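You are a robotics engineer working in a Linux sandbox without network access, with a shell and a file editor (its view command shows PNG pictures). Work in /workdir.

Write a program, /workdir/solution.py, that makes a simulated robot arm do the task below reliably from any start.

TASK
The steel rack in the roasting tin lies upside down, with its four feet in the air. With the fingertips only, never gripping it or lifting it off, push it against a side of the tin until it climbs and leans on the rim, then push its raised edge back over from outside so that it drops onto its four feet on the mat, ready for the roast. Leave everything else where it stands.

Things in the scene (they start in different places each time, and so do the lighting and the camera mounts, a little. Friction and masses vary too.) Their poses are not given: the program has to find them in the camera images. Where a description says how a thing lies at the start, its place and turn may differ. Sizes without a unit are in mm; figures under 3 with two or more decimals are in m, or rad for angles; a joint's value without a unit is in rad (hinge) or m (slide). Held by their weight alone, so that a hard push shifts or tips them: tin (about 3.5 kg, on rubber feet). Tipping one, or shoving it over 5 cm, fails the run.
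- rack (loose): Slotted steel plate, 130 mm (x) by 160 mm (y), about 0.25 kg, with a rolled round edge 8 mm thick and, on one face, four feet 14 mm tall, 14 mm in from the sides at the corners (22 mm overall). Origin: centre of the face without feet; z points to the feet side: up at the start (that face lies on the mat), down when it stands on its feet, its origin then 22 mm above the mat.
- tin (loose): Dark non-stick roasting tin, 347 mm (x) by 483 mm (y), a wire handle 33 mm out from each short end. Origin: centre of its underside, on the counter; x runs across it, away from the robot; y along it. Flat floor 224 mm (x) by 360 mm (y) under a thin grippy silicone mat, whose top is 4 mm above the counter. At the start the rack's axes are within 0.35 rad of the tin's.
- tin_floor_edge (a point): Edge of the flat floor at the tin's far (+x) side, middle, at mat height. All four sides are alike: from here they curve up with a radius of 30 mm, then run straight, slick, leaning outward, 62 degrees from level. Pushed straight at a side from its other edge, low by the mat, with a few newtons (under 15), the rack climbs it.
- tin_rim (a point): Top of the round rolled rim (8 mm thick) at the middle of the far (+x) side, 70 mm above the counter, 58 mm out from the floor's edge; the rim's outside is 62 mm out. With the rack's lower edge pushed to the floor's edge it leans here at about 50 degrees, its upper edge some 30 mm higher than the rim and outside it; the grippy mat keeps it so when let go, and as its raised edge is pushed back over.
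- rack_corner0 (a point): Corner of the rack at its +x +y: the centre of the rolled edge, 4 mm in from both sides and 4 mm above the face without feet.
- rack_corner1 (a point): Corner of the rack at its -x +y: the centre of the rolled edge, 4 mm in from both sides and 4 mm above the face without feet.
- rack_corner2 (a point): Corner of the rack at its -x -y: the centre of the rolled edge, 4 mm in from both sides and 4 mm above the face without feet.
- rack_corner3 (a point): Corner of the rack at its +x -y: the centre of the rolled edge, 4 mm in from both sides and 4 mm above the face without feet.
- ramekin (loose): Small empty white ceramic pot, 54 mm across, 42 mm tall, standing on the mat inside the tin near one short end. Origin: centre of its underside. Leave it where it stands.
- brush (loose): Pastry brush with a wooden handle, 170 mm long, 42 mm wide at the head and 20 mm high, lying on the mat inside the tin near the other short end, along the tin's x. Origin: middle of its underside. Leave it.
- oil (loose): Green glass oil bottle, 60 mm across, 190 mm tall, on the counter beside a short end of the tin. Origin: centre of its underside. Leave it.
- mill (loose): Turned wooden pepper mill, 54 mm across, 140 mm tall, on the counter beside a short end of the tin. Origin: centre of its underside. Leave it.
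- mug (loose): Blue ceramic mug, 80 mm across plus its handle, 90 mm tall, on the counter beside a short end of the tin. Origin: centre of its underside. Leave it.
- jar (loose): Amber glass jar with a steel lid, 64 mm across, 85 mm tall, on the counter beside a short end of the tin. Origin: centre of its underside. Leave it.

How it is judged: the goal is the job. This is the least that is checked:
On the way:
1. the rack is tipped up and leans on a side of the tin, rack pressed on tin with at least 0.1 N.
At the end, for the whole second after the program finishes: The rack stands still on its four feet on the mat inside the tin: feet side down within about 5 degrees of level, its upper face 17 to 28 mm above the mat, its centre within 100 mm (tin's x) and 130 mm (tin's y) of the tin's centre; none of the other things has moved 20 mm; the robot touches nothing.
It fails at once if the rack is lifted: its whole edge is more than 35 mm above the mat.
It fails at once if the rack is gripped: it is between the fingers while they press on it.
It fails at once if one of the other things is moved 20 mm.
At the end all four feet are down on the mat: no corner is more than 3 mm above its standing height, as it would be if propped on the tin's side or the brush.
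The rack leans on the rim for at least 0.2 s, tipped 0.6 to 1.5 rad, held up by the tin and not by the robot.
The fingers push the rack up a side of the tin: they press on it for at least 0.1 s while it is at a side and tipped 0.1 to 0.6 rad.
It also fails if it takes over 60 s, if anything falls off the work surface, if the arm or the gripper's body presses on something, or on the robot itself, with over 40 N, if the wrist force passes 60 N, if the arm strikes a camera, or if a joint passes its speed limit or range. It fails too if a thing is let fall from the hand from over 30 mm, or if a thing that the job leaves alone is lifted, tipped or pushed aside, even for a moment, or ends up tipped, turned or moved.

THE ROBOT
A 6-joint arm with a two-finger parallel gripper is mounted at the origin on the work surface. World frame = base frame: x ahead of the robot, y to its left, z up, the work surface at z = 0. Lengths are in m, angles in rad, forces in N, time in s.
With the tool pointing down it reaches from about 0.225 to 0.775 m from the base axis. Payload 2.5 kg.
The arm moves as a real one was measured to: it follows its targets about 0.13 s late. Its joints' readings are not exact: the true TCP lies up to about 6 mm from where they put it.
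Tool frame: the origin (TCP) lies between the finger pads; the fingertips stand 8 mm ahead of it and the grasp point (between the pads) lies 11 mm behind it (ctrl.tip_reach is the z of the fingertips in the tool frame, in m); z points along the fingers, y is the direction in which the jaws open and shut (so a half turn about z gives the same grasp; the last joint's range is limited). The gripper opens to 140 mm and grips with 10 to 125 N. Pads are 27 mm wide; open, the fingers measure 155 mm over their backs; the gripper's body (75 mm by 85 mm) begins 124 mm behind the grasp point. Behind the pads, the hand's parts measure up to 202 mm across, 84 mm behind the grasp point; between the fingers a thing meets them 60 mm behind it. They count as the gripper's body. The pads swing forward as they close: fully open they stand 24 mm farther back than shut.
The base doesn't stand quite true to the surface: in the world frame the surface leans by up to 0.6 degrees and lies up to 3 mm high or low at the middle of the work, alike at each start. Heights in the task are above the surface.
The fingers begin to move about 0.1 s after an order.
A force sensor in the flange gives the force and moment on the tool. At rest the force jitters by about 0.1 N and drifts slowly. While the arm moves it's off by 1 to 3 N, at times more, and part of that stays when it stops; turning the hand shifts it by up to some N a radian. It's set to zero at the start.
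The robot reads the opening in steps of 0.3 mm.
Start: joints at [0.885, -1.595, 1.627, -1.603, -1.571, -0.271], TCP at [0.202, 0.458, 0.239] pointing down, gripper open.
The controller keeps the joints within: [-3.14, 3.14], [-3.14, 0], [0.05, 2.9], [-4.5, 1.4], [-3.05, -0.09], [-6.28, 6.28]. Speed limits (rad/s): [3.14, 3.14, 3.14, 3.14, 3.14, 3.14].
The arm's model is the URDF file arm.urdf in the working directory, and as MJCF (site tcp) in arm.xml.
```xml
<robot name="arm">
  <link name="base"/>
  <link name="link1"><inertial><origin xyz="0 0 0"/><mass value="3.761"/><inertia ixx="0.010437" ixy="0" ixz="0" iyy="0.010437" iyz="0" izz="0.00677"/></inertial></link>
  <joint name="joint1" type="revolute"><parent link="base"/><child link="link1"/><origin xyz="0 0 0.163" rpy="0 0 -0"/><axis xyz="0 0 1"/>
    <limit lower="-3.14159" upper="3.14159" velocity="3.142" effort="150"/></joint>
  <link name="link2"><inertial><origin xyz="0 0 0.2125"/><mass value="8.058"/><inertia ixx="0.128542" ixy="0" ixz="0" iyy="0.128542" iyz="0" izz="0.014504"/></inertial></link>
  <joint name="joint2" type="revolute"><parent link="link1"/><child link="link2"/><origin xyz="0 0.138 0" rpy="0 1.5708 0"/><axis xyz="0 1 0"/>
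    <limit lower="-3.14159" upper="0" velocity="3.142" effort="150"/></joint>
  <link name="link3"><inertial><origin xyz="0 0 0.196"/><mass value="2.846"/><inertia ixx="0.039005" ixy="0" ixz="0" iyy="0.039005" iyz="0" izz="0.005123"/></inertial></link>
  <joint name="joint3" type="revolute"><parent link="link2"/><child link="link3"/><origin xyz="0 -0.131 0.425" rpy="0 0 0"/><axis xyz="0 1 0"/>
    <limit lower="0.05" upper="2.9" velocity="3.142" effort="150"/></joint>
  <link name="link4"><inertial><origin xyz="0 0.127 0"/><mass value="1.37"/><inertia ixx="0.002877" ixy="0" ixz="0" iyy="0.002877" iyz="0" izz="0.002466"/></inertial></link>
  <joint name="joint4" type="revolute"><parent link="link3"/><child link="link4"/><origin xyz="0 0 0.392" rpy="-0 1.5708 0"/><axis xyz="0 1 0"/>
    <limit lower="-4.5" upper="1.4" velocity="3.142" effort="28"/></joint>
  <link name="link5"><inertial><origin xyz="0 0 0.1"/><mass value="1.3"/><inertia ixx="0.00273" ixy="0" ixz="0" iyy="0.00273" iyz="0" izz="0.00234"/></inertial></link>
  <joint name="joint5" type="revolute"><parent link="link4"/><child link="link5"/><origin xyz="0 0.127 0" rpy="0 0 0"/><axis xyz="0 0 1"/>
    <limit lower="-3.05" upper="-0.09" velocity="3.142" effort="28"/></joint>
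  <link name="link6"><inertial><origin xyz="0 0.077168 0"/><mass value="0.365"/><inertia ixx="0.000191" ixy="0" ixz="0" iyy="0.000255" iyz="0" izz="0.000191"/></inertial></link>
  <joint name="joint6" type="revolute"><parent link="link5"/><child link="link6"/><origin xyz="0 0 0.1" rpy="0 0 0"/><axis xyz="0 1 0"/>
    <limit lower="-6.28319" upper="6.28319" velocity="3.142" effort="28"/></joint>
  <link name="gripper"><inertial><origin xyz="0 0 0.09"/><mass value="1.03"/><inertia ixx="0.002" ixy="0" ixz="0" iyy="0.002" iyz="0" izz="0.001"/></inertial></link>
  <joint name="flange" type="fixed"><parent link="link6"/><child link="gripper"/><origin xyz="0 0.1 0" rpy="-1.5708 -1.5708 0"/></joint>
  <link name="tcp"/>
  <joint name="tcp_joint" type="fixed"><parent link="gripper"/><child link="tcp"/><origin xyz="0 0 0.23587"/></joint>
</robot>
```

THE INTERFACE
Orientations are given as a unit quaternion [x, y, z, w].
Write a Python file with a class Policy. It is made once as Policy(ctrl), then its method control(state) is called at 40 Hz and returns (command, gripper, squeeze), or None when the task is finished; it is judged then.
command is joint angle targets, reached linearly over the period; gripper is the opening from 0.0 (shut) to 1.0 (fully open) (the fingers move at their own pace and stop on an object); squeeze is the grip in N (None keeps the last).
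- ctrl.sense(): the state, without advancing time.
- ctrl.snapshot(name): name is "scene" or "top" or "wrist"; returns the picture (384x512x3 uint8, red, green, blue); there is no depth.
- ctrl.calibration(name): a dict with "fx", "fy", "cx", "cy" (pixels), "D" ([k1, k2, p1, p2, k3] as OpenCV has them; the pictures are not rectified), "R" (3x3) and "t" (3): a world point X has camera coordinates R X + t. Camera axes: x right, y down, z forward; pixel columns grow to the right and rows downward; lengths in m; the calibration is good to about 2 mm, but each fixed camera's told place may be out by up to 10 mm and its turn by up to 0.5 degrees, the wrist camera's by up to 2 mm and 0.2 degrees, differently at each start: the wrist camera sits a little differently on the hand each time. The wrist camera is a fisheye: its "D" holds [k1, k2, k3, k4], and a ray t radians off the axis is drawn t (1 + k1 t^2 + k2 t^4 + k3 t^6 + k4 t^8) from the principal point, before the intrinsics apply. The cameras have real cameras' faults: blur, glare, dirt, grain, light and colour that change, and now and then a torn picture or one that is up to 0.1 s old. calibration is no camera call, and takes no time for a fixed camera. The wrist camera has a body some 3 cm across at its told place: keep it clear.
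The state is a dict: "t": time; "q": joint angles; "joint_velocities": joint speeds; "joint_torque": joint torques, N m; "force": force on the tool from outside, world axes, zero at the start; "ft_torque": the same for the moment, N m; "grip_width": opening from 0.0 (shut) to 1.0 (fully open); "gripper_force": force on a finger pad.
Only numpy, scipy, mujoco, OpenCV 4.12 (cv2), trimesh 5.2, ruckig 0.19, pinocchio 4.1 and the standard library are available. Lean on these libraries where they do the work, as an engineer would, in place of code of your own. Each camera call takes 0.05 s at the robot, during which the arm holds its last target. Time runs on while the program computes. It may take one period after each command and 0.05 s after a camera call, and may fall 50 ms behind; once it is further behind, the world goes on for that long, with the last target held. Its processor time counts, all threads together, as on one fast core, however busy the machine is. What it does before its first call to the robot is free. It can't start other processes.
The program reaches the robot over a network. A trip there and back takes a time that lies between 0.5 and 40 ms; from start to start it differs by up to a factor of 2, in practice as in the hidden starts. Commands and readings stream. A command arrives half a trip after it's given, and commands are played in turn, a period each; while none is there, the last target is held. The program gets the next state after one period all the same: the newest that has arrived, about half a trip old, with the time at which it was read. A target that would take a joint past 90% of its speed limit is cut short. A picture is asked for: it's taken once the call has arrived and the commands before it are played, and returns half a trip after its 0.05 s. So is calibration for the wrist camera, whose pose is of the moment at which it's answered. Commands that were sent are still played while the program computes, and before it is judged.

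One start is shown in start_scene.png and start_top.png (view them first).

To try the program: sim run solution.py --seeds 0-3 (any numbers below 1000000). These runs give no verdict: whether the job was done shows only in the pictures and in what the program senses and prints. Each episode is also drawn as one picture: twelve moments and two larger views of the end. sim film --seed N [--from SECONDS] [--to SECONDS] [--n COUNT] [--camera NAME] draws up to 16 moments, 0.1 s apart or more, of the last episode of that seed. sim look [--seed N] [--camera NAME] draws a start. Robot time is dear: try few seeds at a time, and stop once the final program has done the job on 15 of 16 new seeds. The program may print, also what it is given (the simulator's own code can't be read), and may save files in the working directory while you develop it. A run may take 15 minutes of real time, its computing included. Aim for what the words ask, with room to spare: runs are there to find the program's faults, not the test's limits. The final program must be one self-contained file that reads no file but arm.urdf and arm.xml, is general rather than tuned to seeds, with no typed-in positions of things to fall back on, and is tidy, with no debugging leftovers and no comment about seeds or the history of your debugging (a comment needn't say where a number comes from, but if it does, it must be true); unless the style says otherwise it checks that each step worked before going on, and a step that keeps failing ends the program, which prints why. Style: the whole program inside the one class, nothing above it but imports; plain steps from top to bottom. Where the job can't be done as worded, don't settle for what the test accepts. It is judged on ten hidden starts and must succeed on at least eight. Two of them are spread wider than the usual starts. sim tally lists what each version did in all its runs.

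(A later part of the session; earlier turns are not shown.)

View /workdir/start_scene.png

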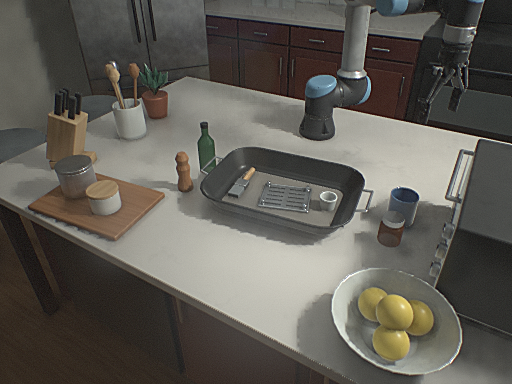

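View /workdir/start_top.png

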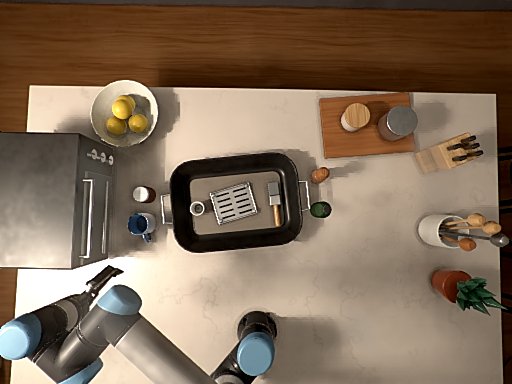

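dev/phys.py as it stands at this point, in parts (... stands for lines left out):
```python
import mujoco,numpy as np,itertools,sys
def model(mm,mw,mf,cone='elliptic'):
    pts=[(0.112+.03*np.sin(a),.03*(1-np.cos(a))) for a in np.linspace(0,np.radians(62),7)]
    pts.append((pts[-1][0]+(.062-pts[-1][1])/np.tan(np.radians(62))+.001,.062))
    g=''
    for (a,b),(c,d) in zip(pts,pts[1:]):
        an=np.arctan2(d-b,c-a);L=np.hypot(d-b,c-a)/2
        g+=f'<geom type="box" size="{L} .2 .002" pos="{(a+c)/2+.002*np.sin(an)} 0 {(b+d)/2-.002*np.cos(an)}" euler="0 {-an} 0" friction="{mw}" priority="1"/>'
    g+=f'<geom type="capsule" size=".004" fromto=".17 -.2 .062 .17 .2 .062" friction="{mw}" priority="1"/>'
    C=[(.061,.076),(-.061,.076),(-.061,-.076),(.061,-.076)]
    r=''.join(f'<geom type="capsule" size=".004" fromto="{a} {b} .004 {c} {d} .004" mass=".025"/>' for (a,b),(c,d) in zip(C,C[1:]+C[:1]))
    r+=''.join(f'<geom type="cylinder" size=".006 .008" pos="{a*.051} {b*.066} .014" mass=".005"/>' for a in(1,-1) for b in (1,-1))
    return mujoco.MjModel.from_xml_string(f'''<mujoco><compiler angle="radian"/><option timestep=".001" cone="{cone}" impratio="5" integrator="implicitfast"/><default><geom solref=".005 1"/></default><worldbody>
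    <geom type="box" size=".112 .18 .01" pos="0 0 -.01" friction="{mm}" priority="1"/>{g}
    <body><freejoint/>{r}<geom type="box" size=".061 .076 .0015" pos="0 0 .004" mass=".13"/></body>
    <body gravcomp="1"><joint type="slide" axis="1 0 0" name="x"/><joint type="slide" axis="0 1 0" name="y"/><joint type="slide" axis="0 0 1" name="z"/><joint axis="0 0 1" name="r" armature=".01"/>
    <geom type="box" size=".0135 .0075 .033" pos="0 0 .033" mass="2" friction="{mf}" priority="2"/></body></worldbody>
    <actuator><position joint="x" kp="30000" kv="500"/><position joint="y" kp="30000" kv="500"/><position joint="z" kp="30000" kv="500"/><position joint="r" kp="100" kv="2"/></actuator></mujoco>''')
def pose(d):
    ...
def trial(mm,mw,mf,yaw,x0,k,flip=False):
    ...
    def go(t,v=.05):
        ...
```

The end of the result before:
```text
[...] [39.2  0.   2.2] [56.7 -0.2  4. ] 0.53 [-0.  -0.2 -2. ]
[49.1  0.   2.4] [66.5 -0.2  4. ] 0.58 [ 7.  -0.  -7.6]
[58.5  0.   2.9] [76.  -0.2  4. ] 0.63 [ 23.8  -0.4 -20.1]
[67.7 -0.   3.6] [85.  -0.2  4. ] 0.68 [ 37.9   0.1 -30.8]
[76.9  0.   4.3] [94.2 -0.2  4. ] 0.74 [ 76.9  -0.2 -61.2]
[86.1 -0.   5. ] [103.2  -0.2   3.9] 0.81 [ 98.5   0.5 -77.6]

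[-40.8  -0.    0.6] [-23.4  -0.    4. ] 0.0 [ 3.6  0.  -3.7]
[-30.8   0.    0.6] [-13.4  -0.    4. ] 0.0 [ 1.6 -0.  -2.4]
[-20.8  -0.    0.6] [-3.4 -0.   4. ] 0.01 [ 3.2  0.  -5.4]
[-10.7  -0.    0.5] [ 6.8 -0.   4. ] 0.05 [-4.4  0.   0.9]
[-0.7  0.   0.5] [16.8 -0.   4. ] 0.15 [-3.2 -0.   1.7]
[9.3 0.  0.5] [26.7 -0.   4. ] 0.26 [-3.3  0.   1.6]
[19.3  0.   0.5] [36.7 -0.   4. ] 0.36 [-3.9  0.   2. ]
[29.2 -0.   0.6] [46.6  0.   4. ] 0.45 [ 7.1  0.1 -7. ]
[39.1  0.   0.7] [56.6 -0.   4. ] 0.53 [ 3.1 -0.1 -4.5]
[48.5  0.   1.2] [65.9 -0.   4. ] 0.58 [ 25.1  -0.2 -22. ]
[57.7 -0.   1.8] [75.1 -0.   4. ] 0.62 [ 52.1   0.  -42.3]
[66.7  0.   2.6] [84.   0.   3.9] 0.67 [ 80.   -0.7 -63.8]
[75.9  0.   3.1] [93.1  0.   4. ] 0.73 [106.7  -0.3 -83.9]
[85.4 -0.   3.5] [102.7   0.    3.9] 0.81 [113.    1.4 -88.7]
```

```bash
cd /workdir; cat > solution.py <<'E'
import cv2
import mujoco
import numpy as np
from scipy.optimize import least_squares
from scipy.spatial.transform import Rotation


class Policy:
    """Turns the rack over: up the tin's far side, then back over onto its feet.

    Poses are 4x4 matrices. The tin's frame has its origin at the centre of the mat's top.
    The rack's frame has its origin amid the rolled edge and z out of the face that is up.
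    """

    class Failed(Exception):
        """A step cannot be done."""

    DT = 0.025

    # The tin, in its frame.
    FLOOR = np.array([0.112, 0.180])        # half sizes
    MAT = np.array([0.112, 0.180])          # half sizes of the mat's visible outline
    MAT_CORNER = 0.025
    MAT_TOP = 0.004                         # above the counter
    RIM_X, RIM_Z = 0.170, 0.062             # centre of the far rim

    # The rack, in its frame.
    EDGE_X, EDGE_R = 0.061, 0.004           # centre and radius of the rolled edge
    STANDING_Z = 0.018                      # the origin above the mat, on its feet
    SLOTS = [(0.022 * i, y) for i in range(-2, 3) for y in (-0.0343, 0.0343)]
    SLOT = np.array([0.0035, 0.0257])       # half sizes
    SLOT_Z = 0.0015

    # The hand.
    PAD = 0.0135                            # half the width of a finger
    SPREAD = 0.55                           # opening at which both fingertips push the edge
    SPREAD_BACK = 0.006                     # how much farther back the tips stand then
    SKIM = 0.0015                           # fingertips above the mat while they push

    def __init__(self, ctrl):
        self.ctrl = ctrl
        self.model = mujoco.MjModel.from_xml_path("arm.xml")
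        self.data = mujoco.MjData(self.model)
        self.state = None
        self.q = None
        self.opening = self.SPREAD
        self.tin = None
        self.steps = self.job()

    def control(self, state):
        self.state = state
        if self.q is None:
            self.q = np.array(state["q"])
        try:
            next(self.steps)
        except StopIteration:
            return None
        return self.q, self.opening, 10.0

    # ------------------------------------------------------------------ the job

    def job(self):
        try:
            yield from self.find_tin()
            rack = yield from self.survey()
            for _ in range(3):
                if self.lie(rack) in ("flat", "part way up"):
                    yield from self.push_up(rack)
                    rack = yield from self.survey(0.10)
                if self.lie(rack) == "leaning":
                    yield from self.push_over(rack)
                    rack = yield from self.survey(0.03)
                if self.lie(rack) == "standing":
                    print("Done: the rack stands on its feet on the mat.")
                    return
                if self.lie(rack) == "askew":
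                    break
            raise self.Failed(f"the rack is {self.lie(rack)} and does not stand on its feet")
        except self.Failed as why:
            print(f"Stopped: {why}.")
            yield from self.leave()

    def find_tin(self):
        """Find the tin roughly with the top camera and bring the hand over it."""
        for _ in range(3):
            view = self.view("top")
            reach = self.pose(0.5, 0.0, self.MAT_TOP)
            self.tin, score = self.search(view, reach, self.mat_picture(0.005), 0.005, (0.25, 0.35), 0.8)
            print("top", self.tin[:3, 3].round(4), self.yaw(self.tin), score)
            if score > 0.5:
                break
            yield from self.wait(0.3)
        else:
            raise self.Failed("the top camera does not show the tin")
        start = self.fk(self.q)
        start[2, 3] = 0.30
        yield from self.move(start, 0.25)
        yield from self.move(self.hand(-0.07, 0.0, 0.28), 0.35)

    def survey(self, x=0.0):
        """Measure tin and rack from two places over the tin's x; returns the rack in the tin's frame."""
        for _ in range(3):
            views = []
            for y, z in ((0.05, 0.22), (-0.05, 0.18)):
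                yield from self.move(self.hand(x - 0.08, y, z), 0.25)
                yield from self.wait(0.35)
                views.append(self.view("wrist"))
            tin, tin_share = self.measure_tin(views) if x == 0 else (self.tin, 1)
            self.tin = tin
            rack, share = self.measure_rack(views)
            print("survey", round(self.state["t"], 1), tin[:3, 3].round(4), round(self.yaw(tin), 3), round(tin_share, 2), "rack", rack[:3, 3].round(4),
                  Rotation.from_matrix(rack[:3, :3]).as_rotvec().round(3), round(share, 2), self.lie(rack))
            yield
            if share > 0.5 and tin_share > 0.4:
                return rack
        raise self.Failed("the wrist camera does not show the tin and the rack clearly")

    def lie(self, rack):
        """Name how the rack lies."""
        tilt = np.arccos(min(rack[2, 2], 1.0))
        lower = rack @ [-self.EDGE_X, 0, 0, 1]
        if tilt < 0.07 and abs(rack[2, 3] - self.STANDING_Z) < 0.006:
            return "standing"
        if abs(lower[2] - self.EDGE_R) > 0.007 or abs(self.yaw(rack)) > 0.6:
            return "askew"
        if tilt < 0.1:
            return "flat"
        return "leaning" if tilt > 0.7 and abs(self.yaw(rack)) < 0.1 else "part way up"

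    def push_up(self, rack):
        """Push the near edge with both fingertips until the rack leans on the far rim."""
        x, y = (rack @ [-self.EDGE_X, 0, 0, 1])[:2] + self.EDGE_X * np.array([np.cos(self.yaw(rack)), np.sin(self.yaw(rack))])
        yaw = self.yaw(rack)

        def behind(x, y, yaw, z, gap=0.0):
            back = self.EDGE_X + self.EDGE_R + self.PAD + gap
            return self.hand(x - back * np.cos(yaw), y - back * np.sin(yaw), z - self.SPREAD_BACK, yaw)

        self.opening = self.SPREAD
        yield from self.move(behind(x, y, yaw, 0.12, 0.006), 0.25)
        yield from self.move(behind(x, y, yaw, 0.008, 0.006), 0.15)
        z = (yield from self.touch(0.018)) + self.SPREAD_BACK
        print("touch", z, self.state["t"])
        z += self.SKIM
        yield from self.move(behind(x, y, yaw, z, 0.006), 0.03)
        yield from self.wait(0.3)
        end = self.FLOOR[0] - 0.004 + self.EDGE_X
        lane = y - np.clip(y, -0.015, 0.015)
        path = [behind(x, y, yaw, z), behind(min(x + 0.04, end), lane, 0.0, z), behind(end, lane, 0.0, z)]
        self.log = []
        for goal in path:
            ok = yield from self.move(goal, 0.04, limit=20.0)
            if not ok:
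                break
        yield from self.wait(0.2)
        for l in self.log[::6]: print(l)
        yield from self.shift([-0.025, 0, 0.002], 0.06)
        print("touch2", (yield from self.touch(0.018)) + self.SPREAD_BACK)
        yield from self.shift([-0.01, 0, 0.13], 0.2)

    def push_over(self, rack):
        """Take the raised edge from outside along its arc until the rack falls back onto its feet."""
        lower = (rack @ [-self.EDGE_X, 0, 0, 1])[:3]
        tilt = np.arccos(rack[2, 2])

        def outside(angle, gap=0.0, above=0.0):
            x = lower[0] + 2 * self.EDGE_X * np.cos(angle) + self.EDGE_R + self.PAD + gap
            return self.hand(x, lower[1], self.EDGE_R + 2 * self.EDGE_X * np.sin(angle) - 0.014 + above)

        self.opening = 0.0
        yield from self.move(outside(tilt, 0.015, 0.06), 0.25)
        yield from self.move(outside(tilt, 0.015), 0.12, limit=12.0)
        self.log = []
        yield from self.follow([outside(a) for a in np.linspace(tilt, 1.8, 12)], 0.05, limit=12.0)
        for l in self.log[::6]: print(l)
        yield from self.wait(0.3)
        yield from self.shift([0, 0, 0.06], 0.2)

    def leave(self):
        """Take the hand up, clear of everything."""
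        goal = self.fk(self.q)
        goal[2, 3] = max(goal[2, 3], 0.2)
        yield from self.move(goal, 0.15)
        yield from self.wait(0.3)

    # ------------------------------------------------------------------ motion

    @staticmethod
    def pose(x, y, z, yaw=0.0, tilt=0.0):
        """A pose turned by yaw about z, its +x end then raised by tilt."""
        T = np.eye(4)
        T[:3, :3] = Rotation.from_euler("ZY", [yaw, -tilt]).as_matrix()
        T[:3, 3] = x, y, z
        return T

    @staticmethod
    def yaw(T):
        return np.arctan2(-T[0, 1], T[1, 1])

    def hand(self, x, y, z, yaw=0.0):
        """The TCP's pose, pointing down, that puts the shut fingertips at a point of the tin's frame."""
        return self.tin @ self.pose(x, y, z + self.ctrl.tip_reach, yaw) @ np.diag([1.0, -1.0, -1.0, 1.0])

    def fk(self, q):
        self.data.qpos[:] = q
        mujoco.mj_kinematics(self.model, self.data)
        T = np.eye(4)
        T[:3, :3] = self.data.site("tcp").xmat.reshape(3, 3)
        T[:3, 3] = self.data.site("tcp").xpos
        return T

    def ik(self, goal):
        q, J = self.q.copy(), np.zeros((6, 6))
        for _ in range(10):
            T = self.fk(q)
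            turn = cv2.Rodrigues(goal[:3, :3] @ T[:3, :3].T)[0].ravel()
            error = np.r_[goal[:3, 3] - T[:3, 3], turn]
            if np.linalg.norm(error) < 2e-5:
                return q
            mujoco.mj_comPos(self.model, self.data)
            mujoco.mj_jacSite(self.model, self.data, J[:3], J[3:], self.data.site("tcp").id)
            q += np.linalg.solve(J, error)
        raise self.Failed("a pose is out of the arm's reach")

    def wait(self, seconds):
        for _ in range(round(seconds / self.DT)):
            yield

    def follow(self, poses, speed, limit=25.0):
        """Go through the poses in straight lines; False if the force changes by more than limit."""
        poses = np.array([self.fk(self.q), *poses])
        first = Rotation.from_matrix(poses[0, :3, :3])
        knots = np.c_[poses[:, :3, 3], (Rotation.from_matrix(poses[:, :3, :3]) * first.inv()).as_rotvec()]
        along = np.r_[0, np.cumsum(np.linalg.norm(np.diff(knots, axis=0) * [1, 1, 1, 0.1, 0.1, 0.1], axis=1))]
        count = max(int(along[-1] / speed / self.DT), 1)
        ramp = np.hanning(int(8 + 50 * speed))
        progress = np.cumsum(np.convolve(np.ones(count), ramp))
        rest = np.array(self.state["force"])
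        for s in progress / progress[-1] * along[-1]:
            if hasattr(self, "log"): self.log.append((round(self.state["t"], 2), ((np.linalg.inv(self.tin) @ self.fk(self.state["q"]))[:3, 3] * 1e3).round(1).tolist(), (self.tin[:3, :3].T @ (self.state["force"] - rest)).round(1).tolist(), round(self.state["gripper_force"], 1)))
            if np.linalg.norm(self.state["force"] - rest) > limit:
                print("limit", self.state["t"])
                return False
            knot = np.array([np.interp(s, along, column) for column in knots.T])
            goal = np.eye(4)
            goal[:3, :3] = (Rotation.from_rotvec(knot[3:]) * first).as_matrix()
            goal[:3, 3] = knot[:3]
            self.q = self.ik(goal)
            yield
        return True

    def move(self, goal, speed, limit=25.0):
        return (yield from self.follow([goal], speed, limit))

    def shift(self, offset, speed):
        """Move by an offset given in the tin's axes."""
        goal = self.fk(self.q)
        goal[:3, 3] += self.tin[:3, :3] @ offset
        return (yield from self.move(goal, speed, np.inf))

    def touch(self, depth):
        """Creep down until the fingertips touch; returns the height of the shut tips in the tin's frame."""
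        yield from self.wait(0.3)
        goal, forces = self.fk(self.q), []
        step = 0.004 * self.DT
        tr = []
        for _ in range(int(depth / step)):
            forces.append(self.state["force"][2])
            tr.append((round(1e3 * self.fk(self.state["q"])[2, 3], 2), round(forces[-1], 1)))
            if len(forces) > 8 and forces[-1] - np.median(forces[-24:]) > 3.0:
                print(tr[:20:3], tr[-10:])
                return self.fk(self.state["q"])[2, 3] - self.tin[2, 3] - self.ctrl.tip_reach
            goal[2, 3] -= step
            self.q = self.ik(goal)
            yield
        raise self.Failed("the fingertips do not find the mat")

    # ------------------------------------------------------------------ vision

    def view(self, camera):
        """The median of three pictures, grey and with its shadows lifted, and the calibration."""
        shots = [self.ctrl.snapshot(camera) for _ in range(3)]
        cal = self.ctrl.calibration(camera)
        import pickle, time; pickle.dump(dict(name=camera, shots=shots, cal=cal, tin=self.tin), open("data/v_%d.pkl" % (time.time() * 1000), "wb"))
        grey = np.median([cv2.cvtColor(shot, cv2.COLOR_RGB2GRAY) for shot in shots], axis=0)
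        return cv2.GaussianBlur(np.sqrt(grey.astype(np.float32) + 8), (0, 0), 0.7), cal

    @staticmethod
    def project(cal, T, points):
        """The pixels of points given in the frame T."""
        X = (points @ T[:3, :3].T + T[:3, 3]) @ np.asarray(cal["R"]).T + cal["t"]
        K = np.array([[cal["fx"], 0, cal["cx"]], [0, cal["fy"], cal["cy"]], [0, 0, 1]])
        D = np.asarray(cal["D"], float)
        if len(D) == 4:
            return cv2.fisheye.distortPoints((X[:, :2] / X[:, 2:])[None], K, D)[0]
        return cv2.projectPoints(X, np.zeros(3), np.zeros(3), K, D)[0][:, 0]

    @staticmethod
    def grid(half, pixel):
        """Points a pixel apart over a rectangle about the origin."""
        x, y = (np.arange(-n, n + 1) * pixel for n in np.round(np.asarray(half) / pixel).astype(int))
        return np.stack(np.meshgrid(x, y, indexing="ij"), axis=-1)

    def mat_picture(self, pixel):
        """The mat, light, within the tin's dark sides."""
        beyond = np.maximum(np.abs(self.grid(self.MAT + 0.04, pixel)) - self.MAT + self.MAT_CORNER, 0)
        return (np.linalg.norm(beyond, axis=-1) < self.MAT_CORNER).astype(np.float32)

    def rack_picture(self, pixel):
        """The plate, light, with its dark slots."""
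        points = self.grid((0.057, 0.068), pixel)
        cover = [np.clip((self.SLOT - np.abs(points - slot)) / pixel + 0.5, 0, 1).prod(axis=-1) for slot in self.SLOTS]
        return (1 - np.sum(cover, axis=0)).astype(np.float32)

    def search(self, view, guess, picture, pixel, shift, turn):
        """Slide and turn a picture in the plane of a guessed pose; returns the best pose and its correlation."""
        image, cal = view
        half = np.array(picture.shape) // 2 * pixel
        span = np.linalg.norm(half + shift)
        plane = self.grid((span, span), pixel)
        points = np.c_[plane.reshape(-1, 2), np.zeros(plane.size // 2)]
        pixels = self.project(cal, guess, points).reshape(plane.shape).astype(np.float32)
        flat = cv2.remap(image, pixels, None, cv2.INTER_LINEAR, borderMode=cv2.BORDER_REPLICATE)
        window = self.grid(half + shift, pixel)
        best = (guess, -1.0)
        for yaw in np.linspace(-turn, turn, 2 * round(turn / 0.05) + 1):
            turned = self.pose(0, 0, 0, yaw)
            cells = (window @ turned[:2, :2].T / pixel + len(flat) // 2)[..., ::-1].astype(np.float32)
            scores = cv2.matchTemplate(cv2.remap(flat, cells, None, cv2.INTER_LINEAR), picture, cv2.TM_CCOEFF_NORMED)
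            if scores.max() > best[1]:
                x, y = (np.array(np.unravel_index(scores.argmax(), scores.shape)) - np.array(scores.shape) // 2) * pixel
                best = (guess @ turned @ self.pose(x, y, 0), float(scores.max()))
        return best

    @staticmethod
    def outline(centre, half, z, margin, spacing):
        """Points along the sides of a rectangle, short of its corners, and their outward normals."""
        points, normals = [], []
        for axis, sign in ((0, 1), (0, -1), (1, 1), (1, -1)):
            normal, along = sign * np.eye(3)[axis], np.eye(3)[1 - axis]
            count = int(max(half[1 - axis] - margin, 0) / spacing)
            for i in range(-count, count + 1):
                points.append([*centre, z] + half[axis] * normal + i * spacing * along)
                normals.append(normal)
        return np.array(points), np.array(normals)

    def fit(self, views, T, points, normals, free, reaches):
        """Fit edges, which get lighter along their normals, to the views.

        free picks the motions allowed, of (x, y, z, turn about x, y, z); reaches are the search
        distances in pixels, round by round. Returns the pose and the share of edge points that agree.
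        """
        def moved(values):
            motion, step = np.zeros(6), np.eye(4)
            motion[free] = values
            step[:3, :3], step[:3, 3] = cv2.Rodrigues(motion[3:])[0], motion[:3]
            return T @ step

        def misses(values):
            pose = moved(values)
            return np.concatenate([((self.project(cal, pose, points) - at) * across).sum(axis=1)[seen]
                                   for cal, at, across, seen in edges])

        tangents = np.cross(normals, [0, 0, 1])
        for reach in reaches:
            edges = []
            for image, cal in views:
                at = self.project(cal, T, points)
                across = (self.project(cal, T, points + 1e-3 * tangents) - at)[:, ::-1] * [1, -1]
                across *= np.sign(((self.project(cal, T, points + 1e-3 * normals) - at) * across).sum(axis=1))[:, None]
                across /= np.linalg.norm(across, axis=1)[:, None]
                offsets = np.arange(-reach - 0.5, reach + 0.6, 0.25)
                samples = (at[:, None] + offsets[:, None] * across[:, None]).astype(np.float32)
                profile = cv2.remap(image, samples, None, cv2.INTER_CUBIC, borderMode=cv2.BORDER_REPLICATE)
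                rise = profile[:, 4:] - profile[:, :-4]
                peak = rise.argmax(axis=1)
                seen = (rise.max(axis=1) > 0.25) & (peak > 0) & (peak < rise.shape[1] - 1)
                edges.append((cal, at + offsets[peak + 2, None] * across, across, seen))
            if sum(seen.sum() for *_, seen in edges) < 20:
                return T, 0.0
            result = least_squares(misses, np.zeros(len(free)), loss="cauchy", f_scale=reach / 5, x_scale="jac", max_nfev=15)
            T = moved(result.x)
        return T, np.sum(np.abs(result.fun) < 1.0) / (len(points) * len(views))

    def measure_tin(self, views):
        """The tin's pose in the world, from the mat's outline."""
        tin, _ = self.search(views[0], self.tin, self.mat_picture(0.003), 0.003, (0.04, 0.04), 0.1)
        points, normals = self.outline((0, 0), self.MAT, 0.0, self.MAT_CORNER + 0.005, 0.006)
        return self.fit(views, tin, points, -normals, [0, 1, 2, 5], (8, 4, 2))

    def measure_rack(self, views):
        """The rack's pose in the tin's frame, from its slots; it may lie flat, stand, or be up the far side."""
        picture = self.rack_picture(0.002)
        guesses = [(self.pose(0, 0, 0.012), (0.07, 0.07), 0.6)]
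        for x, tilt in ((0.108, 0.86), (0.09, 0.72), (0.06, 0.55), (0.035, 0.40), (0.015, 0.22)):
            guesses.append((self.pose(x, 0, self.EDGE_R, 0, tilt) @ self.pose(self.EDGE_X, 0, 0), (0.02, 0.05), 0.1))
        found = [self.search(views[0], self.tin @ guess, picture, 0.002, shift, turn) for guess, shift, turn in guesses]
        print([round(f[1], 2) for f in found])
        rack, _ = max(found, key=lambda item: item[1])
        points, normals = map(np.vstack, zip(*(self.outline(slot, self.SLOT, self.SLOT_Z, 0.002, 0.007) for slot in self.SLOTS)))
        rack, _ = self.fit(views[:1], rack, points, normals, [0, 1, 2, 5], (4,))
        rack, share = self.fit(views, rack, points, normals, [0, 1, 2, 3, 4, 5], (5, 3, 2))
        return np.linalg.inv(self.tin) @ rack, share
E
cat > dev/off.py <<'E'
import sys,pickle,glob,time,cv2,numpy as np; sys.path.insert(0,'.')
from solution import Policy
from scipy.spatial.transform import Rotation as Ro
np.set_printoptions(suppress=True,precision=4)
def V(im,cal): return cv2.GaussianBlur(np.sqrt(cv2.cvtColor(im,cv2.COLOR_RGB2GRAY).astype(np.float32)+8),(0,0),.7),cal
p=Policy(None)
def side(views,T,pts,nrm):
    # mean metric offset of edges along their normals
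    out=[]
    for im,cal in views:
        o=np.arange(-.004,.004,.0001); P=(pts[:,None]+o[:,None]*nrm[:,None]).reshape(-1,3)
        pr=cv2.remap(im**2,p.project(cal,T,P).reshape(len(pts),-1,2).astype('f'),None,cv2.INTER_CUBIC)
        g=np.gradient(cv2.GaussianBlur(pr,(11,1),0),axis=1); out.append(o[g.argmax(1)])
    return np.array(out)
if __name__=='__main__':
  for f in sorted(glob.glob('data/c_*.pkl')):
    o=pickle.load(open(f,'rb')); t=time.process_time()
    p.tin,s=p.search(V(o[0]['im'],o[0]['cal']),p.pose(.5,0,.004),p.mat_picture(.005),.005,(.25,.35),.8)
    print('top',p.tin[:3,3],round(p.yaw(p.tin),3),s,time.process_time()-t);t=time.process_time()
    vs=[V(x['im'],x['cal']) for x in o[3:5]]
    p.tin,s=p.measure_tin(vs); print('tin',p.tin[:3,3],round(p.yaw(p.tin),3),s,time.process_time()-t);t=time.process_time()
    r,s=p.measure_rack(vs); print('rack',r[:3,3],Ro.from_matrix(r[:3,:3]).as_rotvec(),s,p.lie(r),time.process_time()-t)
    pts,n=p.outline((0,0),p.MAT,0,.03,.006); d=-side(vs,p.tin,pts,-n)
    print(' mat',[np.median(d[:,(n@a)>.5],axis=1)*1e3 for a in ([1,0,0],[-1,0,0],[0,1,0],[0,-1,0])])
  c=o[0]['cal']
  for i in range(2,15):
    T,s=p.search(V(cv2.imread(f'pics/look_{i}.png')[...,::-1].copy(),c),p.pose(.5,0,.004),p.mat_picture(.005),.005,(.25,.35),.8);print(T[:3,3],round(p.yaw(T),2),round(s,2))
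E
python dev/off.py
```

```text
top [0.489  0.0573 0.004 ] -0.35 0.8260887265205383 0.14890688900000004
tin [ 0.4813  0.0559 -0.0027] -0.311 0.9102564102564102 0.05914379099999989
[0.95, 0.21, 0.15, 0.14, 0.23, 0.48]
rack [0.0162 0.0118 0.0103] [0.0208 0.0126 0.1382] 1.0 askew 0.06235917599999996
 mat [array([-0.3, -0.4]), array([-1. , -0.2]), array([-0.3,  0.2]), array([0.4, 0.9])]
top [ 0.5202 -0.004   0.004 ] 0.05 0.8474465012550354 0.10419548199999995
tin [ 0.5203  0.0004 -0.0025] 0.085 0.8653846153846154 0.05807832200000007
[0.9, 0.18, 0.17, 0.09, 0.1, 0.17]
rack [-0.0001 -0.0018  0.0117] [ 0.0114  0.0035 -0.2044] 1.0 askew 0.08167510199999994
 mat [array([-0.4, -0.5]), array([-1.1, -0.1]), array([-0.3,  0.4]), array([0.1, 0.9])]
top [0.5299 0.1401 0.004 ] 0.3 0.8369120955467224 0.11399110699999992
tin [ 0.5351  0.1261 -0.0022] 0.342 0.9038461538461539 0.05243042099999995
[0.93, 0.18, 0.18, 0.09, 0.13, 0.28]
rack [ 0.0039 -0.0024  0.0104] [-0.0025 -0.0089 -0.056 ] 1.0 flat 0.08126411499999997
 mat [array([-0.6, -0.4]), array([-1. , -0.3]), array([0. , 1.3]), array([0. , 0.1])]
top [0.485  0.0007 0.004 ] -0.05 0.8399871587753296 0.11666540699999972
tin [ 0.4936 -0.0039 -0.005 ] 0.012 0.8942307692307693 0.056660540000000204
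[0.91, 0.17, 0.12, 0.17, 0.12, 0.22]
rack [0.0031 0.0062 0.0115] [ 0.0159  0.0027 -0.1863] 1.0 askew 0.07584164599999976
 mat [array([-0.5, -0.5]), array([-1.1, -0.3]), array([0.1, 0.7]), array([0.3, 0.9])]
top [0.5258 0.0496 0.004 ] -0.3 0.8920897841453552 0.10425733999999975
tin [ 0.5158  0.0432 -0.0038] -0.26 0.8237179487179487 0.05626444599999969
[0.87, 0.15, 0.17, 0.14, 0.14, 0.23]
rack [0.0109 0.0081 0.0117] [ 0.0157  0.0018 -0.2668] 1.0 askew 0.08615351299999974
 mat [array([-0.2, -0.4]), array([-0.8,  0.3]), array([-2.9, -0.7]), array([-0.7, -0.2])]
[0.5362 0.1197 0.004 ] 0.35 0.84
[0.5258 0.0496 0.004 ] -0.3 0.89
[ 0.5464 -0.0277  0.004 ] 0.05 0.85
[ 0.489  -0.0195  0.004 ] -0.05 0.84
[ 0.5487 -0.0124  0.004 ] -0.15 0.89
[0.5145 0.094  0.004 ] -0.1 0.9
[0.5295 0.045  0.004 ] -0.2 0.89
[0.5228 0.0872 0.004 ] -0.2 0.9
[0.4852 0.0581 0.004 ] 0.25 0.91
[ 0.5303 -0.0026  0.004 ] -0.25 0.89
[ 0.4803 -0.1143  0.004 ] -0.3 0.87
[ 0.4494 -0.178   0.004 ] -0.25 0.91
[0.5214 0.108  0.004 ] -0.15 0.89
```

```bash
cd /workdir; cat > dev/cal.py <<'E'
import sys; sys.path.insert(0,'dev')
from off import *
from scipy.optimize import least_squares
def joint(vs,T,build,x0,sign):
    x=np.r_[np.zeros(6),x0]
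    def geo(x):
        S=np.eye(4);S[:3,:3]=Ro.from_rotvec(x[3:6]).as_matrix();S[:3,3]=x[:3]; return (T@S,*build(x[6:]))
    for it in range(3):
        T1,pts,n=geo(x); n=n*sign; d=side(vs,T1,pts,n); obs=[]
        for (im,cal),dd in zip(vs,d):
            a=p.project(cal,T1,pts+dd[:,None]*n); t=p.project(cal,T1,pts+dd[:,None]*n+1e-3*np.cross(n,[0,0,1]))-a
            c=t[:,::-1]*[1,-1]; obs.append((cal,a,c/np.linalg.norm(c,axis=1)[:,None]))
        def res(x):
            T1,pts,_=geo(x); return np.concatenate([((p.project(cal,T1,pts)-a)*c).sum(1) for cal,a,c in obs])
        r=least_squares(res,x,loss='cauchy',f_scale=.3,x_scale='jac');x=r.x
    T1=geo(x)[0]; return T1[:3,3]*1e3,T1[:2,2],x[6:]*1e3,np.median(abs(r.fun)).round(2)
def bm(v):
    pts,n=p.outline((0,0),np.array([.112,.18]),0,.03,.006); return pts+n*np.r_[v-[.112,.18],0],n
def bs(v):
    P=[];N=[]
    for i in range(-2,3):
        for j in(-1,1):
            pts,n=p.outline((0,0),np.array([.0035,.0257]),0,.002,.007); P.append(pts+n*np.r_[v[2:]-[.0035,.0257],0]+[i*v[0],j*v[1],0]);N.append(n)
    return np.vstack(P),np.vstack(N)
def both(vs):
    p.tin,s=p.measure_tin(vs); r,s=p.measure_rack(vs)
    print('mat ',*joint(vs,p.tin,bm,[.112,.18],-1)); print('slot',*joint(vs,p.tin@r@p.pose(0,0,p.SLOT_Z),bs,[.022,.0343,.0035,.0257],1))
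if __name__=='__main__':
  for f in sorted(glob.glob('data/c_*.pkl')):
    o=pickle.load(open(f,'rb'))
    p.tin,s=p.search(V(o[0]['im'],o[0]['cal']),p.pose(.5,0,.004),p.mat_picture(.005),.005,(.25,.35),.8)
    both([V(x['im'],x['cal']) for x in o[3:5]])
E
python dev/cal.py | grep -v '^\['
```

```text
mat  [481.5534  55.7359   7.1157] [-0.0052 -0.0019] [109.2342 176.6146] 0.14
slot [500.35    62.2319  10.877 ] [ 0.0178 -0.0042] [21.9596 33.9678  3.4838 25.7978] 0.15
mat  [521.9829   2.3228   6.3671] [0.0597 0.0045] [109.3833 175.8105] 0.15
slot [520.3598  -2.4223   4.3322] [0.012  0.0033] [22.3692 34.4721  3.7073 26.317 ] 0.16
mat  [534.805  125.8346   6.0756] [0.0005 0.0063] [109.4531 177.231 ] 0.15
slot [539.6865 125.578    6.8567] [-0.003   0.0044] [22.1868 34.2775  3.5001 26.3299] 0.15
mat  [494.6769  -2.4138   3.5042] [0.0162 0.0015] [109.2294 177.0762] 0.16
slot [496.7567   2.7073  10.3948] [ 0.0005 -0.0058] [21.8957 33.8723  3.6315 25.8926] 0.15
mat  [515.8102  43.2298   4.234 ] [ 0.001  -0.0006] [109.7486 176.    ] 0.27
slot [528.7355  47.1159 -11.9459] [ 0.0152 -0.0064] [23.1433 35.7337  3.7592 27.3159] 0.21
```

```bash
cd /workdir; sed -i 's/MAT = np.array(\[0.112, 0.180\])/MAT = np.array([0.109, 0.177])/; s/0.0343/0.034/g; s/\[0.0035, 0.0257\]/[0.0035, 0.026]/' solution.py; python dev/off.py | grep -E "^(tin|rack)"; sim run solution.py --seeds 0
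```

```text
tin [0.4818 0.0559 0.0079] -0.31 0.9078947368421053 0.05308921199999994
rack [ 0.0157  0.0116 -0.0002] [0.0149 0.0146 0.1376] 1.0 flat 0.08240364700000002
tin [0.5205 0.0016 0.0083] 0.084 0.8947368421052632 0.047522005000000034
rack [-0.0003 -0.0029  0.001 ] [ 0.0083 -0.0018 -0.2039] 1.0 flat 0.088146646
tin [0.5347 0.1251 0.008 ] 0.342 0.9177631578947368 0.04357297699999996
rack [ 0.0046 -0.0016  0.0002] [-0.0067 -0.0052 -0.0559] 0.996875 flat 0.09003085
tin [ 0.4944 -0.0026  0.0058] 0.012 0.8717105263157895 0.043882686999999976
rack [0.0023 0.0049 0.0009] [ 0.0127 -0.0021 -0.1852] 1.0 flat 0.08954984900000018
tin [0.5162 0.0448 0.0074] -0.26 0.8388157894736842 0.04943304500000001
rack [0.0109 0.0065 0.0005] [ 0.0114  0.0073 -0.2676] 1.0 flat 0.09089952099999987
seed 0: ran (34.35 s, 0.48 s of it while the program computed)
  peaks (forces smoothed over 0.04 s; joint_speed as a share of its limit): {'wrist_N': 18.83, 'joint_speed': 0.27}
  printed:
    top [0.489  0.0573 0.004 ] -0.35000000000000003 0.8106715679168701
    [0.86, 0.19, 0.17, 0.11, 0.21, 0.45]
    survey 5.5 [0.4808 0.057  0.0078] -0.311 0.61 rack [ 0.0166  0.0115 -0.0053] [ 0.025 -0.229  0.139] 0.45 askew
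    [0.87, 0.18, 0.18, 0.1, 0.21, 0.44]
    survey 8.7 [0.4806 0.0573 0.0081] -0.312 0.6 rack [0.0157 0.0115 0.0001] [ 0.011 -0.012  0.139] 0.56 flat
    [(np.float64(18.15), np.float64(-0.1)), (np.float64(18.12), np.float64(-0.1)), (np.float64(18.04), np.float64(-0.2)), (np.float64(17.8), np.float64(-0.4)), (np.float64(17.5), np.float64(0.1)), (np.float64(17.22), np.float64(0.4)), (np.float64(16.86), np.float64(0.2))] [(np.float64(6.43), np.float64(0.4)), (np.float64(6.31), np.float64(0.2)), (np.float64(6.21), np.float64(0.2)), (np.float64(6.11), np.float64(0.4)), (np.float64(6.0), np.float64(-0.1)), (np.float64(5.9), np.float64(0.3)), (np.float64(5.8), np.float64(0.4)), (np.float64(5.74), np.float64(0.7)), (np.float64(5.62), np.float64(0.7)), (np.float64(5.53), np.float64(3.7))]
    touch -0.004581204661337266 14.5583
    (15.11, [-68.0, -0.2, -1.1], [0.0, 0.0, 0.0], 0.0)
    (15.26, [-68.0, -0.2, -1.1], [-0.3, -0.2, 0.2], 0.0)
    (15.41, [-65.9, 0.1, -1.1], [-0.3, -0.5, 0.5], 0.0)
    (15.56, [-62.6, 0.5, -1.0], [0.5, -0.5, -0.4], 0.0)
    (15.71, [-61.6, 0.6, -1.1], [0.6, 0.5, 0.0], 0.0)
    (15.86, [-57.9, 0.7, -1.2], [-2.8, 0.9, 0.7], 1.5)
    (16.01, [-52.4, 0.6, -1.2], [-3.1, 0.6, 1.8], 1.5)
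    (16.16, [-46.6, 0.5, -1.2], [-2.9, 0.4, 1.4], 1.7)
    (16.31, [-40.9, 0.4, -1.2], [-3.1, -0.5, 2.0], 1.8)
    (16.46, [-35.2, 0.4, -1.2], [-3.3, -0.4, 2.7], 2.0)
    (16.61, [-29.4, 0.3, -1.2], [-3.2, 0.0, 2.1], 2.0)
    (16.76, [-24.5, 0.2, -1.1], [-0.1, -0.3, -0.4], 2.0)
    (16.91, [-23.2, 0.2, -1.2], [-0.1, -0.9, 0.0], 2.2)
    (17.06, [-20.3, 0.1, -1.2], [0.3, -1.5, -0.2], 1.9)
    (17.21, [-14.8, 0.1, -1.3], [-0.7, -1.5, -1.6], 2.3)
    (17.36, [-8.8, 0.1, -1.3], [-3.4, -2.2, -1.3], 3.9)
    (17.51, [-3.2, 0.1, -1.5], [-2.5, -1.7, -2.9], 3.3)
    (17.66, [1.9, 0.2, -1.8], [-9.6, -0.9, 1.3], 6.3)
    (17.81, [8.7, 0.0, -1.7], [-1.3, -1.3, -5.7], 2.6)
    (17.96, [14.9, 0.0, -1.6], [-0.7, -0.8, -5.2], 2.1)
    (18.11, [21.0, 0.0, -1.5], [1.0, -1.3, -5.3], 1.2)
    (18.26, [27.1, -0.0, -1.5], [0.5, -1.9, -5.7], 1.6)
    (18.41, [33.2, 0.0, -1.5], [0.8, -1.7, -4.9], 1.5)
    (18.56, [39.2, 0.0, -1.4], [0.2, -1.6, -4.3], 1.5)
    (18.71, [45.5, 0.0, -1.3], [2.0, -1.2, -4.4], 0.9)
    (18.86, [51.5, -0.0, -1.4], [2.1, -0.8, -4.7], 0.9)
    (19.01, [57.5, -0.0, -1.4], [1.9, -2.0, -5.1], 1.0)
    (19.16, [63.5, -0.0, -1.4], [1.5, -1.7, -4.3], 0.9)
    (19.31, [69.5, 0.0, -1.4], [1.3, -1.8, -4.9], 1.0)
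    (19.46, [75.5, 0.0, -1.4], [1.5, -1.3, -4.6], 1.0)
    (19.61, [81.6, 0.0, -1.4], [2.0, -0.6, -5.1], 1.1)
    (19.76, [87.3, -0.0, -1.4], [1.8, -1.6, -4.6], 1.1)
    [(np.float64(9.01), np.float64(-0.2)), (np.float64(9.06), np.float64(0.0)), (np.float64(8.92), np.float64(0.0)), (np.float64(8.71), np.float64(0.1)), (np.float64(8.41), np.float64(0.3)), (np.float64(8.16), np.float64(-0.0)), (np.float64(7.83), np.float64(0.2))] [(np.float64(6.9), np.float64(-0.1)), (np.float64(6.8), np.float64(-0.2)), (np.float64(6.73), np.float64(-0.2)), (np.float64(6.64), np.float64(-0.2)), (np.float64(6.54), np.float64(-0.2)), (np.float64(6.46), np.float64(-0.1)), (np.float64(6.35), np.float64(0.2)), (np.float64(6.25), np.float64(0.1)), (np.float64(6.14), np.float64(1.9)), (np.float64(6.09), np.float64(3.9))]
    touch2 -0.004025408496277942
    [0.14, 0.84, 0.43, 0.12, 0.1, 0.1]
    survey 25.7 [0.4806 0.0573 0.0081] -0.312 1 rack [0.1483 0.0017 0.0446] [-0.048 -0.844 -0.029] 0.48 leaning
    [0.15, 0.84, 0.43, 0.12, 0.1, 0.1]
    survey 28.8 [0.4806 0.0573 0.0081] -0.312 1 rack [0.1483 0.0017 0.0444] [-0.05  -0.844 -0.028] 0.48 leaning
    [0.15, 0.84, 0.43, 0.12, 0.1, 0.1]
    survey 32.0 [0.4806 0.0573 0.0081] -0.312 1 rack [0.1482 0.0018 0.0448] [-0.049 -0.845 -0.028] 0.47 leaning
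    Stopped: the wrist camera does not show the tin and the rack clearly.
seed 0 drawn, picture: /workdir/pics/film_6_0.png
1 run
```

```bash
cd /workdir; cat > dev/vv.py <<'E'
import sys; sys.path.insert(0,'dev')
from off import *
def load(f):
    o=pickle.load(open(f,'rb')); g=np.median([cv2.cvtColor(s,cv2.COLOR_RGB2GRAY) for s in o['shots']],axis=0)
    return o,(cv2.GaussianBlur(np.sqrt(g.astype('f')+8),(0,0),.7),o['cal'])
if __name__=='__main__':
    fs=sorted(glob.glob('data/v_*.pkl')); ims=[]
    for a in (1,5):
        o,v1=load(fs[a]);o2,v2=load(fs[a+1]); p.tin=o['tin']
        for v in (v1,v2):
            if a==1:p.tin,s=p.measure_tin([v])
            r,s2=p.measure_rack([v]); print(p.tin[:3,3],s,(p.tin@r)[:3,3],Ro.from_matrix((p.tin@r)[:3,:3]).as_rotvec(),s2,-np.array(v[1]['R']).T@v[1]['t'])
        ims.append(np.hstack([o['shots'][0],o2['shots'][0]]))
    cv2.imwrite('pics/a.png',cv2.resize(np.vstack(ims)[...,::-1],None,fx=1.6,fy=1.6))
E
python dev/vv.py
```

View /workdir/pics/a.png

```text
[0.87, 0.18, 0.17, 0.11, 0.22, 0.43]
[0.4842 0.0562 0.0082] 0.9342105263157895 [0.5027 0.0623 0.0081] [ 0.0098  0.0016 -0.1726] 1.0 [0.515  0.1158 0.4483]
[0.85, 0.21, 0.22, 0.13, 0.22, 0.43]
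[0.4806 0.0566 0.0079] 0.9342105263157895 [0.4992 0.0632 0.0088] [-0.0169 -0.0069 -0.1727] 1.0 [0.4807 0.0219 0.4083]
[0.14, 0.84, 0.43, 0.12, 0.1, 0.1]
[0.4806 0.0573 0.0081] 0.9342105263157895 [0.6237 0.013  0.0537] [-0.1262 -0.8399 -0.2944] 0.99375 [0.5996 0.0862 0.4524]
[0.13, 0.85, 0.48, 0.15, 0.13, 0.13]
[0.4806 0.0573 0.0081] 0.9342105263157895 [0.6203 0.0139 0.0545] [-0.1261 -0.8408 -0.2931] 1.0 [ 0.5689 -0.009   0.4124]
```

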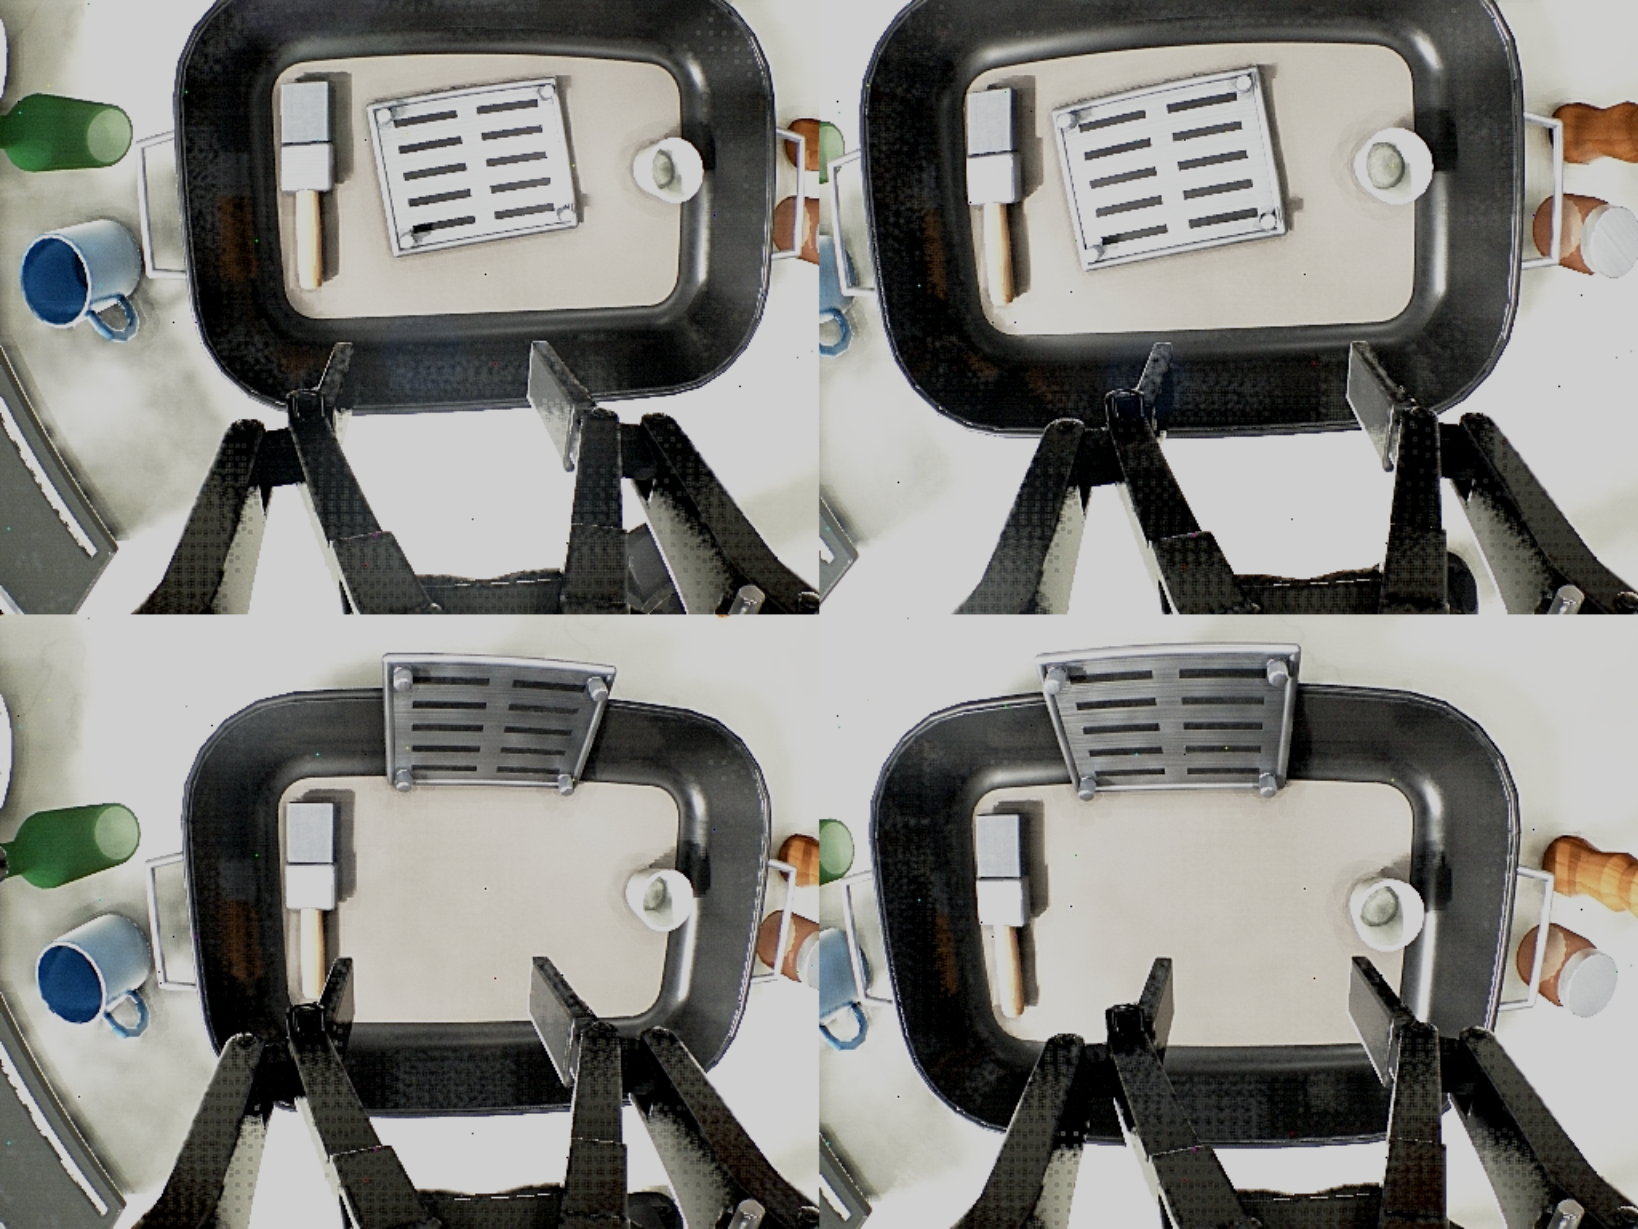

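```bash
cd /workdir; cat > dev/phys4.py <<'E'
import sys;sys.path.insert(0,'dev')
import mujoco,numpy as np
src=open('dev/phys.py').read(); src=src[:src.index('def trial')].replace('def model(mm,mw,mf,','def model(mm,mw,mf,hx,hy,').replace('size=".0135 .0075 .033"','size="{hx} {hy} .033"'); exec(src)
def trial(a):
    mode,steer,seed=a
    r=np.random.default_rng(seed); mm=r.uniform(.7,1.3); mw=r.uniform(.08,.25); mf=r.uniform(.5,1.05/mm if mm>1 else 1.05)
    yaw=r.uniform(-.35,.35); x0=r.uniform(-.01,.025); y0=r.uniform(-.012,.012); ey=r.normal()*.002
    hx,hy=(.0135,.0075) if mode=='A' else (.0075,.0135)
    m=model(mm,mw,mf,hx,hy);d=mujoco.MjData(m); h=.0015
    d.qpos[:7]=[x0,y0,0,np.cos(yaw/2),0,0,np.sin(yaw/2)]; d.qpos[7:]=d.ctrl[:]=[-.3,0,.1,0]; mujoco.mj_forward(m,d)
    S=dict(y=0,F=0)
    def go(t,v=.04):
        a=d.ctrl.copy();n=int(np.linalg.norm((t-a)[:3])/v*100)+1
        for i in range(n+8):
            d.ctrl[:]=a+(t-a)*min(1,(i+1)/n); mujoco.mj_step(m,d,10)
            R=d.xmat[1].reshape(3,3); S['y']=max(S['y'],abs(d.xpos[1][1])+abs(R[1,0])*.065+abs(R[1,1])*.08)
    def see():
        c,yw,t=pose(d); lo=c+d.xmat[1].reshape(3,3)@[-.061,0,.004]; return lo+[0,ey,0],yw+r.normal()*.003,t
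    def at(lo,yw,off,gap):
        b=.004+hx+gap; return np.array([lo[0]-b*np.cos(yw)-off*np.sin(yw),lo[1]-b*np.sin(yw)+off*np.cos(yw),h,yw])
    lo,yw,t=see(); n=0; S['y']=0; e0=abs(y0)+.065*abs(np.sin(yaw))+.08*np.cos(yaw)
    if abs(yw)>.04:
        sg=np.sign(yw); p=at(lo,yw,sg*.055,.005); d.qpos[7:]=d.ctrl[:]=p; go(at(lo,yw,sg*.055,0))
        while yw*sg>.025 and n<10:
            s=np.clip(abs(yw)*.10,.003,.015); p=d.ctrl.copy(); p[0]+=s; p[3]=yw; go(p); lo,yw,t=see(); n+=1
        go(d.ctrl-[.006,0,0,0]); lo,yw,t=see(); go(at(lo,yw,0,.005))
    else: d.qpos[7:]=d.ctrl[:]=at(lo,yw,0,.005)
    mid=(lo[0],yw,lo[1]); go(at(lo,yw,0,0)); end=.108-.004-hx; my=0
    while d.ctrl[0]<end-1e-6:
        p=d.ctrl.copy(); s=min(.02,end-p[0]); p[0]+=s; p[3]=0; p[1]+=s*np.clip(steer*yw,-.5,.5); go(p); lo,yw,t=see(); my=max(my,abs(yw))
    go(d.ctrl-[.02,0,0,0]); mujoco.mj_step(m,d,300); lo,yw,t=see()
    return [mm,mw,mf,yaw,n,*mid,my,S['y'],S['y']-e0,lo[1],yw,t]
if __name__=='__main__':
    from multiprocessing import Pool
    np.set_printoptions(precision=3,suppress=True,linewidth=170)
    for mode,steer in (('A',0),('A',4),('B',0),('B',4)):
        R=np.array(Pool(4).map(trial,[(mode,steer,s) for s in range(60)]))
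        bad=(abs(R[:,-2])>.03)|(R[:,-1]<.8)|(R[:,9]>.112)
        print(mode,steer,'bad',bad.sum(),'\nmaxabs',abs(R).max(0),'\nmed   ',np.median(abs(R),0));print(R[bad])
E
time python dev/phys4.py
```

```text
A 0 bad 4 
maxabs [1.274 0.248 1.014 0.346 7.    0.061 0.031 0.035 0.345 0.123 0.03  0.035 0.009 0.851] 
med    [1.042 0.168 0.703 0.18  5.    0.018 0.008 0.01  0.034 0.099 0.    0.01  0.002 0.851]
[[ 1.242  0.092  0.732 -0.019  0.    -0.047 -0.018 -0.008  0.345  0.123  0.03  -0.011  0.003  0.696]
 [ 0.903  0.158  1.014  0.313  6.     0.003  0.002 -0.035  0.003  0.113  0.005 -0.035 -0.002  0.851]
 [ 1.265  0.132  0.584 -0.194  7.    -0.003 -0.004 -0.001  0.284  0.105  0.007  0.001 -0.005  0.712]
 [ 1.136  0.083  0.916  0.157  4.    -0.024  0.022 -0.015  0.239  0.116  0.021 -0.016  0.003  0.748]]
A 4 bad 1 
maxabs [1.274 0.248 1.014 0.346 7.    0.061 0.031 0.035 0.131 0.113 0.016 0.035 0.009 0.851] 
med    [1.042 0.168 0.703 0.18  5.    0.018 0.008 0.01  0.029 0.098 0.    0.008 0.002 0.851]
[[ 0.903  0.158  1.014  0.313  6.     0.003  0.002 -0.035  0.003  0.113  0.005 -0.035 -0.002  0.851]]
B 0 bad 0 
maxabs [1.274 0.248 1.014 0.346 9.    0.061 0.03  0.034 0.109 0.112 0.009 0.034 0.008 0.851] 
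med    [1.042 0.168 0.703 0.18  5.    0.013 0.011 0.01  0.007 0.098 0.    0.009 0.002 0.85 ]
[]
B 4 bad 0 
maxabs [1.274 0.248 1.014 0.346 9.    0.061 0.03  0.034 0.105 0.112 0.009 0.034 0.008 0.851] 
med    [1.042 0.168 0.703 0.18  5.    0.013 0.011 0.01  0.006 0.098 0.    0.008 0.002 0.85 ]
[]

real	0m12.306s
user	0m45.098s
sys	0m0.195s
```

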